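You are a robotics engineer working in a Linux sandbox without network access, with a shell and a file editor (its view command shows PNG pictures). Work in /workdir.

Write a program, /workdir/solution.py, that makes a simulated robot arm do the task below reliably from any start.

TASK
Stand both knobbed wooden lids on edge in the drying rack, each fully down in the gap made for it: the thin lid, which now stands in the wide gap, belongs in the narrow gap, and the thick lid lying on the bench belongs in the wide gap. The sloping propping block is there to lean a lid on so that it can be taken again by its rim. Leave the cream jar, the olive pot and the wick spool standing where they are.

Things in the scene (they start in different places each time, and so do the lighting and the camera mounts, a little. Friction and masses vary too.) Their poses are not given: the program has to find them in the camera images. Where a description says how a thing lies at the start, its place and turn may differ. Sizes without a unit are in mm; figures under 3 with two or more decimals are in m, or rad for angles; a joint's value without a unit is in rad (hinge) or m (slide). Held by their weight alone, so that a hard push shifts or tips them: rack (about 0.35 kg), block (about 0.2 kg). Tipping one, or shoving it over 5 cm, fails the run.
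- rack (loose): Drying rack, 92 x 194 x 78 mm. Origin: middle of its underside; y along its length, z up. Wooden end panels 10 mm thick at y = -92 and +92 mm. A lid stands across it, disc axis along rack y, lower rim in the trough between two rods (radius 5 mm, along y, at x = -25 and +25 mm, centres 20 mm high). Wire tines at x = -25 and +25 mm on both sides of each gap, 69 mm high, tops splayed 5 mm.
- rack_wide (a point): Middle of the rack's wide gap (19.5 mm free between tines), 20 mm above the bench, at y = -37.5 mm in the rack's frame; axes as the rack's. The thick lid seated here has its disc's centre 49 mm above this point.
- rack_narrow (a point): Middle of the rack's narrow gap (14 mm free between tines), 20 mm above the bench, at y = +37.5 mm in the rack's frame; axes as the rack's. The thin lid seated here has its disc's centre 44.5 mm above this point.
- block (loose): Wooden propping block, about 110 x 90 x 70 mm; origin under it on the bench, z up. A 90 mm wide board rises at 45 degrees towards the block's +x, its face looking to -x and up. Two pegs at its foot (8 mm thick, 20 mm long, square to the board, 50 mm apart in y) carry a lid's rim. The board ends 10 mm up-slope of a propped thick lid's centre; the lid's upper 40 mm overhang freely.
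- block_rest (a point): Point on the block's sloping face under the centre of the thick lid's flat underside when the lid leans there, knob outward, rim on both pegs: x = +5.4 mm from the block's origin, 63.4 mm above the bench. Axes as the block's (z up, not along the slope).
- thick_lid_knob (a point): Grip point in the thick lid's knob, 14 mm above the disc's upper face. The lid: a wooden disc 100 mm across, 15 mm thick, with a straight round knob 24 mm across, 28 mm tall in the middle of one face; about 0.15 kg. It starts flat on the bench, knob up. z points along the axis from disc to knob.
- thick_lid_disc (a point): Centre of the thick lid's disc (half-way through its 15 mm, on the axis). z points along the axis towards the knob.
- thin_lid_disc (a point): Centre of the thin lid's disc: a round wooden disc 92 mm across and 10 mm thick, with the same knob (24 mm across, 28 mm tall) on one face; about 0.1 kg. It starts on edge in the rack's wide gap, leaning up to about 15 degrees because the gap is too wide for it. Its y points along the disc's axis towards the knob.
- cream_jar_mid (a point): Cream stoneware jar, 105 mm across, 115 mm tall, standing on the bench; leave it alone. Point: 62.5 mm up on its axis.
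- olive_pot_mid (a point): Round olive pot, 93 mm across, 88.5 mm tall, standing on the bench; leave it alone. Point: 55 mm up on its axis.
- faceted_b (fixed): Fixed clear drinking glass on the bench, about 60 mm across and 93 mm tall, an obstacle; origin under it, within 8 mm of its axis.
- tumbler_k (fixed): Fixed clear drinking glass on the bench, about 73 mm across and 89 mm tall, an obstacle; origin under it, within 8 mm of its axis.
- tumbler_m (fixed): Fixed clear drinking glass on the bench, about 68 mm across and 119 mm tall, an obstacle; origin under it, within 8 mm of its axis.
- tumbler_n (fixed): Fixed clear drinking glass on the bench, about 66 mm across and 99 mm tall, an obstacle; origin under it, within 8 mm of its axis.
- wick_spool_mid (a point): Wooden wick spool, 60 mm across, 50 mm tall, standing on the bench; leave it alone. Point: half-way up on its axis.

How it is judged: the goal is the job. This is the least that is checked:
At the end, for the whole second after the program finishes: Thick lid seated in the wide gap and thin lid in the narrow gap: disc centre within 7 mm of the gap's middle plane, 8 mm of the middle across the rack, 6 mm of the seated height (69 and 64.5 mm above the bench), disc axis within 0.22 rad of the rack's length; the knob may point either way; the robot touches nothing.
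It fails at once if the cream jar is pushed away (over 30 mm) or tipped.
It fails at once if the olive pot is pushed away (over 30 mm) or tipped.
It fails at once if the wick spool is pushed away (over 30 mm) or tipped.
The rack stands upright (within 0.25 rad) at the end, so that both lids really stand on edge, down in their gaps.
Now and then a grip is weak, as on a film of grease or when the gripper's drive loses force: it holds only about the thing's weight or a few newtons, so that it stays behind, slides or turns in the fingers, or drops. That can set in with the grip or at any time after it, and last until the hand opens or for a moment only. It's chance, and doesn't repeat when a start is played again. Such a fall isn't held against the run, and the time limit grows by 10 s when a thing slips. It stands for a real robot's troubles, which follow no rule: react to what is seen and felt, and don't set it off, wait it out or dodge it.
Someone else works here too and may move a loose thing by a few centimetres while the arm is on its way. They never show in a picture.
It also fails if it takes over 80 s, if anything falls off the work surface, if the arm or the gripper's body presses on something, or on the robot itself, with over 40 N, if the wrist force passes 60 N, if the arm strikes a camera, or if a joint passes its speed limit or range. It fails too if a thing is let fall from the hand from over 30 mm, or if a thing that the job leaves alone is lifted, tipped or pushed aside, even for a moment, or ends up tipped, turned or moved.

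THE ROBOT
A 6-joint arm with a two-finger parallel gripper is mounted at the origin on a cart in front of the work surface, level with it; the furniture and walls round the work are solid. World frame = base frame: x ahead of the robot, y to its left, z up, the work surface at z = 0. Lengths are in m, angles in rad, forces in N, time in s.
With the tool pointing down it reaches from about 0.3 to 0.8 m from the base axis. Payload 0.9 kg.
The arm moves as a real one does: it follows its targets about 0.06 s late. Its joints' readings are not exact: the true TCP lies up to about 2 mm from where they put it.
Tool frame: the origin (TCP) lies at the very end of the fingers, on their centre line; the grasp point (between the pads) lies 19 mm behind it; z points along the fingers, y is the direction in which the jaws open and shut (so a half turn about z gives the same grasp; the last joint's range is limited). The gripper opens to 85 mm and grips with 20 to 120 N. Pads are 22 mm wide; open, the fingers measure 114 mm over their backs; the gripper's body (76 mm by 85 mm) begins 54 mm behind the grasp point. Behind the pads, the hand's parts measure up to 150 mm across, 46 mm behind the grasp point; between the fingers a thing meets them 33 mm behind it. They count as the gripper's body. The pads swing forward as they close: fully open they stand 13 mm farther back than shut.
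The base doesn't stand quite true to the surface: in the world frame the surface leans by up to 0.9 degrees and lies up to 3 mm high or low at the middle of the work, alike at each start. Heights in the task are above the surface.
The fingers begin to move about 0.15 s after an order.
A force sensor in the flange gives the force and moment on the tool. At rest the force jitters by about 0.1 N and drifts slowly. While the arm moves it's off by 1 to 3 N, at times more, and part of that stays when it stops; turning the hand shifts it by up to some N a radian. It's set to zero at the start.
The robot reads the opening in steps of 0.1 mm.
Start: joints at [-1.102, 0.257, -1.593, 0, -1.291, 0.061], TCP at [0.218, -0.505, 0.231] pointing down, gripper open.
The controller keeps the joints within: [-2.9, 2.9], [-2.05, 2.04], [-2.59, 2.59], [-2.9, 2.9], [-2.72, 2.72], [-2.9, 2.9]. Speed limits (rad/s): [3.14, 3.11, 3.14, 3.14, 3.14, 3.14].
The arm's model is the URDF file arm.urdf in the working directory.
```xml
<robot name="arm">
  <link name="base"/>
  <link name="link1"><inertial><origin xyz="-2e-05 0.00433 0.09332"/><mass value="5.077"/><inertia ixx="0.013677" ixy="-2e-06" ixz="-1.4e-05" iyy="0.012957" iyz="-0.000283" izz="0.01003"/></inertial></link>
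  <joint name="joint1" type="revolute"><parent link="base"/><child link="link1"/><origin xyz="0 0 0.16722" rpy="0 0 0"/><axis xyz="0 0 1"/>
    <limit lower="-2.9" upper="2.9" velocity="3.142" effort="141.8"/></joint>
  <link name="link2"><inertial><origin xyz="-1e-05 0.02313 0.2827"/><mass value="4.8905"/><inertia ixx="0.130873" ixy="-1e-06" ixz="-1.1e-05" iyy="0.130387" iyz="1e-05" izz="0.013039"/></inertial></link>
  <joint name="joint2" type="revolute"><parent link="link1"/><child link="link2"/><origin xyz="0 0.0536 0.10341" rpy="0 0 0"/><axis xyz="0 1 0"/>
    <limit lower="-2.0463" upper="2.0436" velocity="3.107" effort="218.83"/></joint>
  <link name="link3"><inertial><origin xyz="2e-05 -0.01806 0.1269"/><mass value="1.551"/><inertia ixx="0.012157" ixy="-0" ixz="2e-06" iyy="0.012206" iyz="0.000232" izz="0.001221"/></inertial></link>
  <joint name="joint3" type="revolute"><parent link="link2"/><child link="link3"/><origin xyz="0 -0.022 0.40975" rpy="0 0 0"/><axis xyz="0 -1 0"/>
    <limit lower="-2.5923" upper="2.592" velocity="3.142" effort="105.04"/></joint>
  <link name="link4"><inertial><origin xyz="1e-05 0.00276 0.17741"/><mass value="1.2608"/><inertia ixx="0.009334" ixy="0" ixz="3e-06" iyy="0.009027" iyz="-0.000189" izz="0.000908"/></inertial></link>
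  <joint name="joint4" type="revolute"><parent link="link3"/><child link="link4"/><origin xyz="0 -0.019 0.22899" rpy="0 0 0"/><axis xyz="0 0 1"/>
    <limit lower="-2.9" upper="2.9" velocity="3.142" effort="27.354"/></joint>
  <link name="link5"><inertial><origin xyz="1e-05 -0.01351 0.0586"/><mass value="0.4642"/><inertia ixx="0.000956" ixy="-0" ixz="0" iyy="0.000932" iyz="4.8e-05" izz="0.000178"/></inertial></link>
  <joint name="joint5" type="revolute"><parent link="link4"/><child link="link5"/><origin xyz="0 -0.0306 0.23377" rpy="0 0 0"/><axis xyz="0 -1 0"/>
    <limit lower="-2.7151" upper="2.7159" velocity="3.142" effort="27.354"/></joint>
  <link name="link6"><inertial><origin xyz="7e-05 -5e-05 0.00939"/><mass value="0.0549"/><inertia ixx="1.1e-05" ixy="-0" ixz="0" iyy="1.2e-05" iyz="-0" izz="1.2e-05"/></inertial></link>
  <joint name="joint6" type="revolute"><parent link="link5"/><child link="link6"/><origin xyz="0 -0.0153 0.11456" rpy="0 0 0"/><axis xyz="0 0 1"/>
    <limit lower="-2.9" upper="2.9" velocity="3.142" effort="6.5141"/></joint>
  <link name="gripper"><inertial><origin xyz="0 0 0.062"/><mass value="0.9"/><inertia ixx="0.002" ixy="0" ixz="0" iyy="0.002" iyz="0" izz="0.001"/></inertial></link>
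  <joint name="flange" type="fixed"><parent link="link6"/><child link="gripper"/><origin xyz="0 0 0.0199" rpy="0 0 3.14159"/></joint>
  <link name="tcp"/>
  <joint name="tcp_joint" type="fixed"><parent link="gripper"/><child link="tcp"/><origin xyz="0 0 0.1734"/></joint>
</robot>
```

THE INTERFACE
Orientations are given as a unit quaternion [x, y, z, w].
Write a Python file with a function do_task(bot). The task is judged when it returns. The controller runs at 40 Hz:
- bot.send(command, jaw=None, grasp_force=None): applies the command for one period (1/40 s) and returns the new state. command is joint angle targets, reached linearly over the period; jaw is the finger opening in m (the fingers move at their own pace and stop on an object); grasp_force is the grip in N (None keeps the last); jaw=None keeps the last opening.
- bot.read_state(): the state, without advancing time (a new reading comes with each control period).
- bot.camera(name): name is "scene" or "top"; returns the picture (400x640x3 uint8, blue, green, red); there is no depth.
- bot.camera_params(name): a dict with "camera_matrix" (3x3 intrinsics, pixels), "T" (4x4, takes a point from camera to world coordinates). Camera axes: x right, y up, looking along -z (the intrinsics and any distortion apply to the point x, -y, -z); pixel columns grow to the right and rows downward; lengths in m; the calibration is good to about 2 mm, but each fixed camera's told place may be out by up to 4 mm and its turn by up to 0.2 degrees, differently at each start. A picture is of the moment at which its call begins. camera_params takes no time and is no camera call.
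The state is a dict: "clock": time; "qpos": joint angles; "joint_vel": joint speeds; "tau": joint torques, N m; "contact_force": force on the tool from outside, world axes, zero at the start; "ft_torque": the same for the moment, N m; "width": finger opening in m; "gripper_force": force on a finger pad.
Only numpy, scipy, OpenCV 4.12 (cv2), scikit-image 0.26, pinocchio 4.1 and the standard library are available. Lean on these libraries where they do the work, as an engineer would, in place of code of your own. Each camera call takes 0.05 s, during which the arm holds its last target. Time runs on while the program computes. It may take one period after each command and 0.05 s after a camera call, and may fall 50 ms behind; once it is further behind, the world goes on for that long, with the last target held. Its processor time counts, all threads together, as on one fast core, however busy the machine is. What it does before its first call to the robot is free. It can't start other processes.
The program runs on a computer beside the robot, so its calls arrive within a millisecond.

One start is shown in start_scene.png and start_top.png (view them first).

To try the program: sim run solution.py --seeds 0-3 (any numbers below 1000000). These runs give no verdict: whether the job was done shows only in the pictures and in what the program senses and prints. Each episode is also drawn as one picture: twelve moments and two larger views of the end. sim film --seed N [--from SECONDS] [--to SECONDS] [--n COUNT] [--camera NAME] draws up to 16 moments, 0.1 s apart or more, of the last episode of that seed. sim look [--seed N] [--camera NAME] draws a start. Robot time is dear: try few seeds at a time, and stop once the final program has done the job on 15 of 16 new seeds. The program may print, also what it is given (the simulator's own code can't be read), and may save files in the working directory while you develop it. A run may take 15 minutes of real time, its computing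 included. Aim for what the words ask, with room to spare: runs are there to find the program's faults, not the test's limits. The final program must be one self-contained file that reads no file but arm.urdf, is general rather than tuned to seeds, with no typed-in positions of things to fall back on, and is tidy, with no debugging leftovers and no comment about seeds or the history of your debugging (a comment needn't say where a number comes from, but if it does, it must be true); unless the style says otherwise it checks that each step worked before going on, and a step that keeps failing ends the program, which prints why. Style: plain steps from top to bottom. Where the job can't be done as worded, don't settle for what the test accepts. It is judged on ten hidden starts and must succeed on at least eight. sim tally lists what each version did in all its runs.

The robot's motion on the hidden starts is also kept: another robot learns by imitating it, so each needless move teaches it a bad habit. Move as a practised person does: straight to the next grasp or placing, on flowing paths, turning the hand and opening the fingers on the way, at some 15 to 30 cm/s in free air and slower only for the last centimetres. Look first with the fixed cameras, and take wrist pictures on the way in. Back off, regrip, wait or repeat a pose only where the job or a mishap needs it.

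```bash
cd /workdir; ls -la; cat arm.urdf | head -50; sim --help; nproc; python3 -V
```

View /workdir/start_scene.png

View /workdir/start_top.png

```text
total 688
drwxr-xr-x  3 agent agent   4096 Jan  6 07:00 .
drwxr-xr-x 23 root  root    4096 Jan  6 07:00 ..
-rw-r--r--  1 agent agent   3042 Jan  1  1970 arm.urdf
drwxr-xr-x  2 agent agent   4096 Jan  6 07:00 pics
-rw-r--r--  1 agent agent 331497 Jan  1  1970 start_scene.png
-rw-r--r--  1 agent agent 353345 Jan  1  1970 start_top.png
<robot name="arm">
  <link name="base"/>
  <link name="link1"><inertial><origin xyz="-2e-05 0.00433 0.09332"/><mass value="5.077"/><inertia ixx="0.013677" ixy="-2e-06" ixz="-1.4e-05" iyy="0.012957" iyz="-0.000283" izz="0.01003"/></inertial></link>
  <joint name="joint1" type="revolute"><parent link="base"/><child link="link1"/><origin xyz="0 0 0.16722" rpy="0 0 0"/><axis xyz="0 0 1"/>
    <limit lower="-2.9" upper="2.9" velocity="3.142" effort="141.8"/></joint>
  <link name="link2"><inertial><origin xyz="-1e-05 0.02313 0.2827"/><mass value="4.8905"/><inertia ixx="0.130873" ixy="-1e-06" ixz="-1.1e-05" iyy="0.130387" iyz="1e-05" izz="0.013039"/></inertial></link>
  <joint name="joint2" type="revolute"><parent link="link1"/><child link="link2"/><origin xyz="0 0.0536 0.10341" rpy="0 0 0"/><axis xyz="0 1 0"/>
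    <limit lower="-2.0463" upper="2.0436" velocity="3.107" effort="218.83"/></joint>
  <link name="link3"><inertial><origin xyz="2e-05 -0.01806 0.1269"/><mass value="1.551"/><inertia ixx="0.012157" ixy="-0" ixz="2e-06" iyy="0.012206" iyz="0.000232" izz="0.001221"/></inertial></link>
  <joint name="joint3" type="revolute"><parent link="link2"/><child link="link3"/><origin xyz="0 -0.022 0.40975" rpy="0 0 0"/><axis xyz="0 -1 0"/>
    <limit lower="-2.5923" upper="2.592" velocity="3.142" effort="105.04"/></joint>
  <link name="link4"><inertial><origin xyz="1e-05 0.00276 0.17741"/><mass value="1.2608"/><inertia ixx="0.009334" ixy="0" ixz="3e-06" iyy="0.009027" iyz="-0.000189" izz="0.000908"/></inertial></link>
  <joint name="joint4" type="revolute"><parent link="link3"/><child link="link4"/><origin xyz="0 -0.019 0.22899" rpy="0 0 0"/><axis xyz="0 0 1"/>
    <limit lower="-2.9" upper="2.9" velocity="3.142" effort="27.354"/></joint>
  <link name="link5"><inertial><origin xyz="1e-05 -0.01351 0.0586"/><mass value="0.4642"/><inertia ixx="0.000956" ixy="-0" ixz="0" iyy="0.000932" iyz="4.8e-05" izz="0.000178"/></inertial></link>
  <joint name="joint5" type="revolute"><parent link="link4"/><child link="link5"/><origin xyz="0 -0.0306 0.23377" rpy="0 0 0"/><axis xyz="0 -1 0"/>
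    <limit lower="-2.7151" upper="2.7159" velocity="3.142" effort="27.354"/></joint>
  <link name="link6"><inertial><origin xyz="7e-05 -5e-05 0.00939"/><mass value="0.0549"/><inertia ixx="1.1e-05" ixy="-0" ixz="0" iyy="1.2e-05" iyz="-0" izz="1.2e-05"/></inertial></link>
  <joint name="joint6" type="revolute"><parent link="link5"/><child link="link6"/><origin xyz="0 -0.0153 0.11456" rpy="0 0 0"/><axis xyz="0 0 1"/>
    <limit lower="-2.9" upper="2.9" velocity="3.142" effort="6.5141"/></joint>
  <link name="gripper"><inertial><origin xyz="0 0 0.062"/><mass value="0.9"/><inertia ixx="0.002" ixy="0" ixz="0" iyy="0.002" iyz="0" izz="0.001"/></inertial></link>
  <joint name="flange" type="fixed"><parent link="link6"/><child link="gripper"/><origin xyz="0 0 0.0199" rpy="0 0 3.14159"/></joint>
  <link name="tcp"/>
  <joint name="tcp_joint" type="fixed"><parent link="gripper"/><child link="tcp"/><origin xyz="0 0 0.1734"/></joint>
</robot>usage: sim [-h] {run,look,film,tally} ...

positional arguments:
  {run,look,film,tally}

options:
  -h, --help            show this help message and exit
4
Python 3.13.15
```

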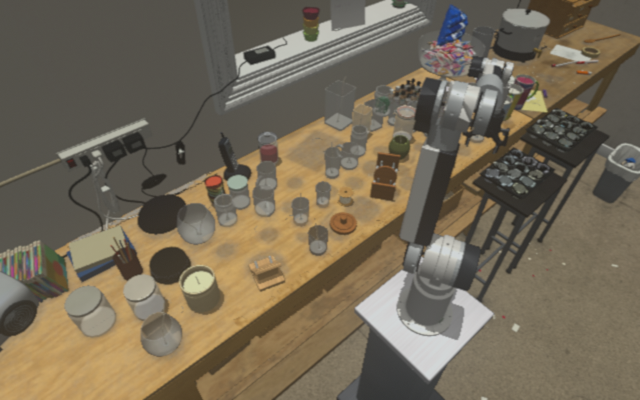

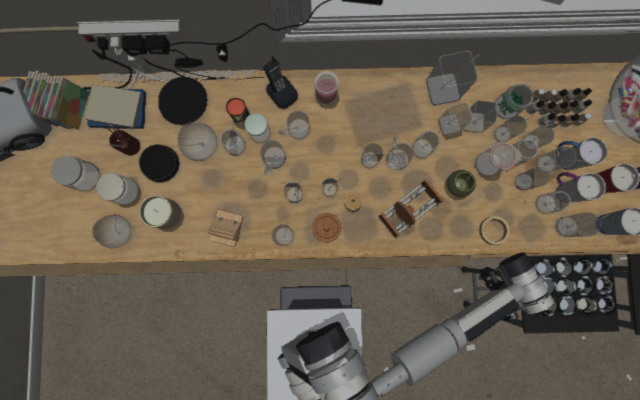

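```bash
cd /workdir; ls pics; for c in run look film tally; do sim $c --help; done; python3 -c "
import cv2
for n,(x0,y0,x1,y1) in dict(top=(190,130,510,270),scene=(230,120,450,300)).items():
    a=cv2.imread(f'start_{n}.png');print(a.shape)
    cv2.imwrite(f'/tmp/{n}.png',cv2.resize(a[y0:y1,x0:x1],None,fx=5,fy=5,interpolation=cv2.INTER_CUBIC))
"; pip list 2>/dev/null
```

View /tmp/top.png

View /tmp/scene.png

```text
usage: sim run [-h] [--seeds SEEDS] [--film] program

positional arguments:
  program

options:
  -h, --help     show this help message and exit
  --seeds SEEDS
  --film
usage: sim look [-h] [--seed SEED] [--camera CAMERA]

options:
  -h, --help       show this help message and exit
  --seed SEED
  --camera CAMERA
usage: sim film [-h] [--seed SEED] [--from START] [--to STOP] [--n N]
                [--camera CAMERA]

options:
  -h, --help       show this help message and exit
  --seed SEED
  --from START
  --to STOP
  --n N
  --camera CAMERA
usage: sim tally [-h] [program]

positional arguments:
  program

options:
  -h, --help  show this help message and exit
(400, 640, 3)
(400, 640, 3)
```

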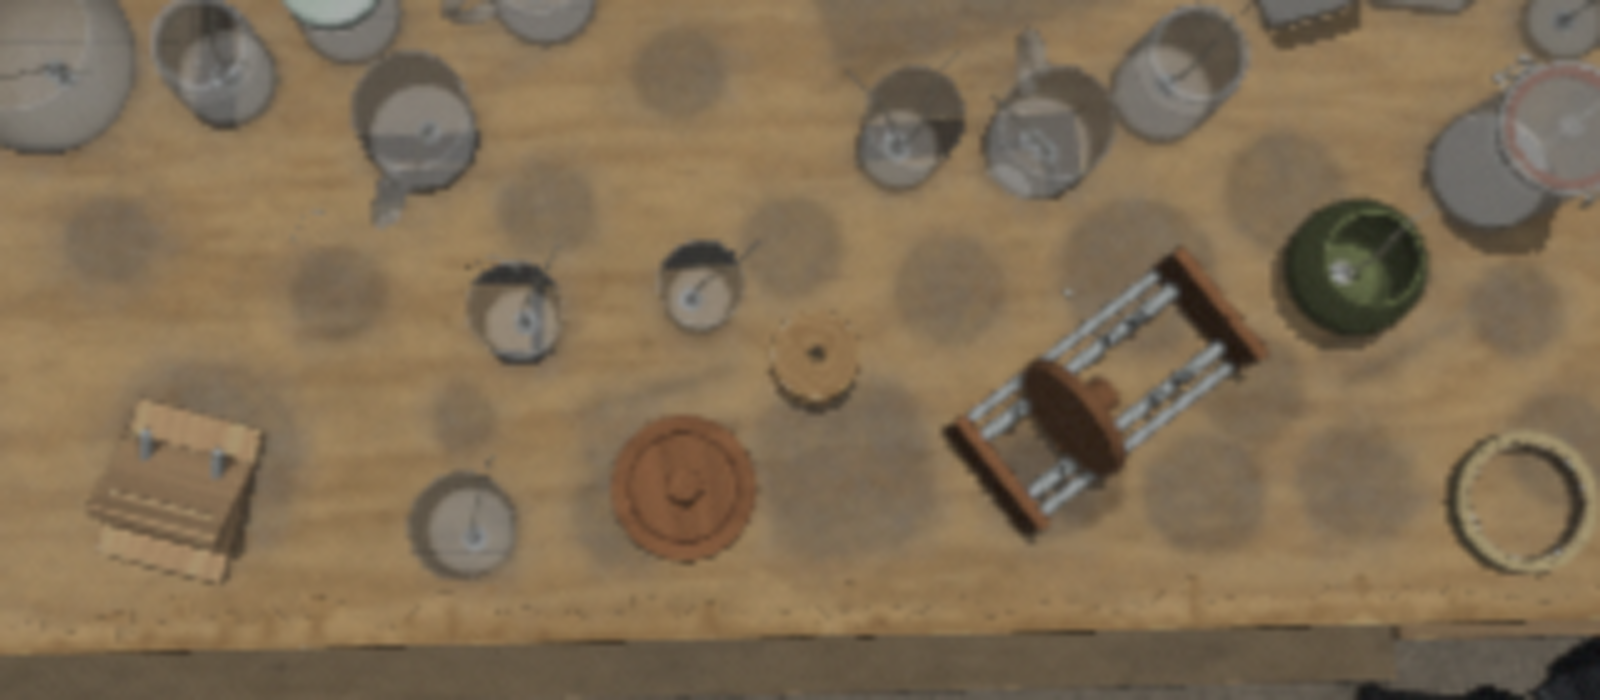

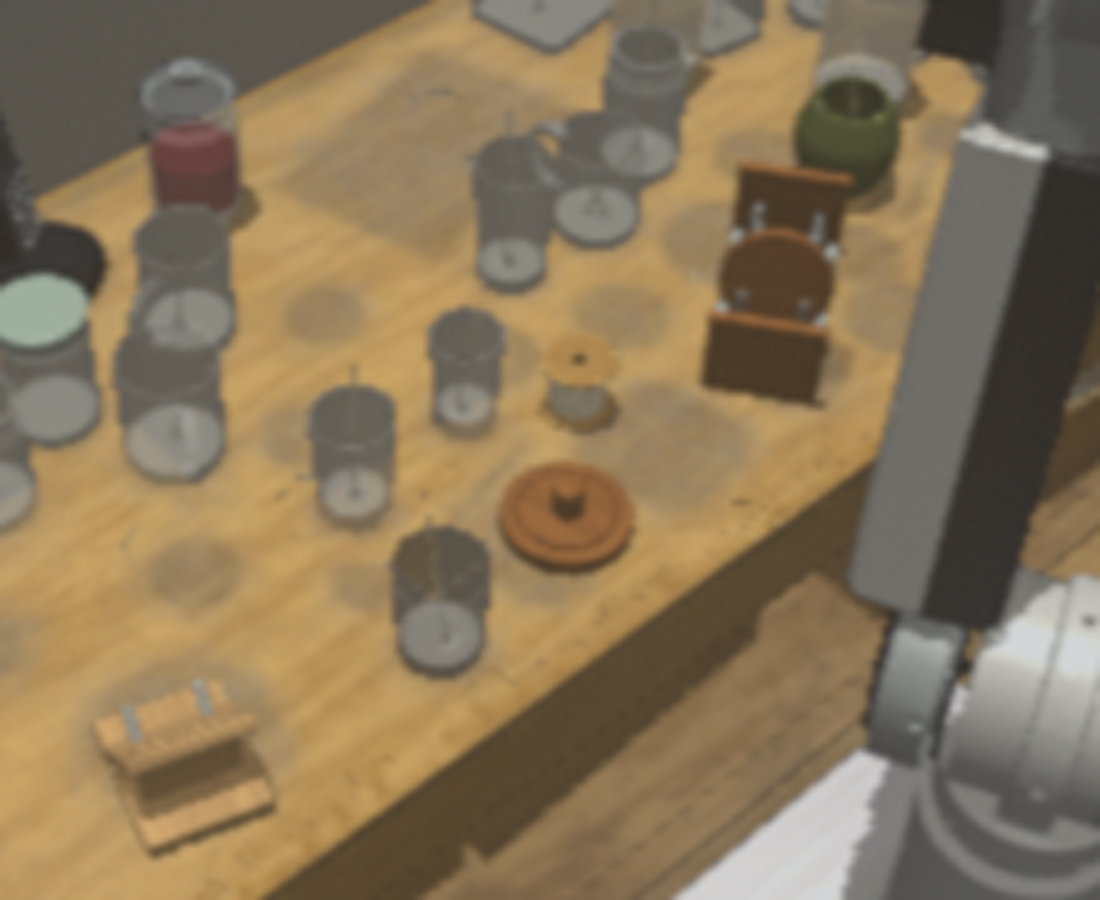

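```bash
cd /workdir; mkdir -p data dev; cat > dev/cap.py <<'E'
import numpy as np, pickle, os, time
def do_task(bot):
    d={'state':bot.read_state()}
    for n in ('top','scene'):
        d[n]=bot.camera(n); d[n+'_p']=bot.camera_params(n)
    d['top2']=bot.camera('top')
    k=len(os.listdir('/workdir/data'))
    h=int(d['top'].astype(int).sum())
    pickle.dump(d,open(f'/workdir/data/c{h}.pkl','wb'))
    print(h, d['state'],d['top_p'],d['scene_p'])
E
time sim run dev/cap.py --seeds 0-1; ls data pics; time sim look --seed 2; sim tally
```

```text
seed 0: ran (1.45 s)
  peaks (forces smoothed over 0.04 s; joint_speed as a share of its limit): {'wrist_N': 0.02, 'joint_speed': 0.0}
  printed:
    75684227 {'clock': 0.0, 'qpos': array([-1.10239934e+00,  2.57650062e-01, -1.59395954e+00,  7.29181871e-05,
           -1.29110147e+00,  6.05862555e-02]), 'joint_vel': array([ 1.84557246e-03, -1.13444613e-03, -3.56099455e-03, -1.91244806e-03,
           -3.28216097e-03, -5.16064809e-05]), 'tau': array([-2.04655849e-01, -2.03575915e+01,  1.29157986e+01, -6.13516993e-01,
            5.20610506e-03,  9.33237672e-03]), 'contact_force': array([0., 0., 0.]), 'ft_torque': array([-3.35537325e-05, -4.72111736e-04,  2.85585299e-04]), 'gripper_force': 0.0, 'width': 0.08542799999999999} {'camera_matrix': array([[452.07890756,   0.        , 317.762122  ],
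           [  0.        , 452.07890756, 200.39833834],
           [  0.        ,   0.        ,   1.        ]]), 'T': array([[ 0.00409006,  0.9919779 , -0.12634522,  0.34572378],
           [-0.99995274,  0.00294284, -0.0092654 , -0.01329236],
           [-0.00881926,  0.12637714,  0.99194306,  1.54016036],
           [ 0.        ,  0.        ,  0.        ,  1.        ]])} {'camera_matrix': array([[425.35477311,   0.        , 316.85569076],
           [  0.        , 425.35477311, 199.53532354],
           [  0.        ,   0.        ,   1.        ]]), 'T': array([[-0.70084963,  0.50329002, -0.50547892, -0.2769343 ],
           [-0.71266974, -0.52405148,  0.46633882,  0.68805816],
           [-0.0301933 ,  0.68707292,  0.72596086,  1.18099064],
           [ 0.        ,  0.        ,  0.        ,  1.        ]])}
seed 1: ran (1.45 s)
  peaks (forces smoothed over 0.04 s; joint_speed as a share of its limit): {'wrist_N': 0.02, 'joint_speed': 0.0}
  printed:
    71631721 {'clock': 0.0, 'qpos': array([-1.10239290e+00,  2.57655968e-01, -1.59396853e+00,  6.65032966e-05,
           -1.29109965e+00,  6.06033018e-02]), 'joint_vel': array([-0.0006399 ,  0.00061764, -0.00303089, -0.00056616,  0.00363412,
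            0.00308448]), 'tau': array([ -0.19961075, -20.38809913,  12.92731324,  -0.61006197,
             0.03091479,   0.02169148]), 'contact_force': array([0., 0., 0.]), 'ft_torque': array([0.00547204, 0.00364782, 0.00206193]), 'gripper_force': 0.0, 'width': 0.08542799999999999} {'camera_matrix': array([[452.07890756,   0.        , 317.762122  ],
           [  0.        , 452.07890756, 200.39833834],
           [  0.        ,   0.        ,   1.        ]]), 'T': array([[-0.01929944,  0.99434244, -0.10445405,  0.34798842],
           [-0.99979573, -0.01982071, -0.00395464, -0.0247062 ],
           [-0.00600262,  0.10435639,  0.99452185,  1.5371531 ],
           [ 0.        ,  0.        ,  0.        ,  1.        ]])} {'camera_matrix': array([[425.35477311,   0.        , 316.85569076],
           [  0.        , 425.35477311, 199.53532354],
           [  0.        ,   0.        ,   1.        ]]), 'T': array([[-0.66990658,  0.53042739, -0.51949202, -0.26165218],
           [-0.74228752, -0.49293052,  0.45390389,  0.70580807],
           [-0.01531042,  0.68968565,  0.72394703,  1.1858433 ],
           [ 0.        ,  0.        ,  0.        ,  1.        ]])}
2 run
data:
c71631721.pkl
c75684227.pkl

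pics:
picture: /workdir/pics/look_1.png
version 1, dev/cap.py: 2 runs, on seeds 0-1; peak wrist force 0 N, highest fall 0 mm, largest shift of a thing to be left alone 0 mm
The program as it stands hasn't run.

real	0m26.084s
user	0m0.060s
sys	0m0.004s

real	0m11.345s
user	0m0.032s
sys	0m0.019s
```

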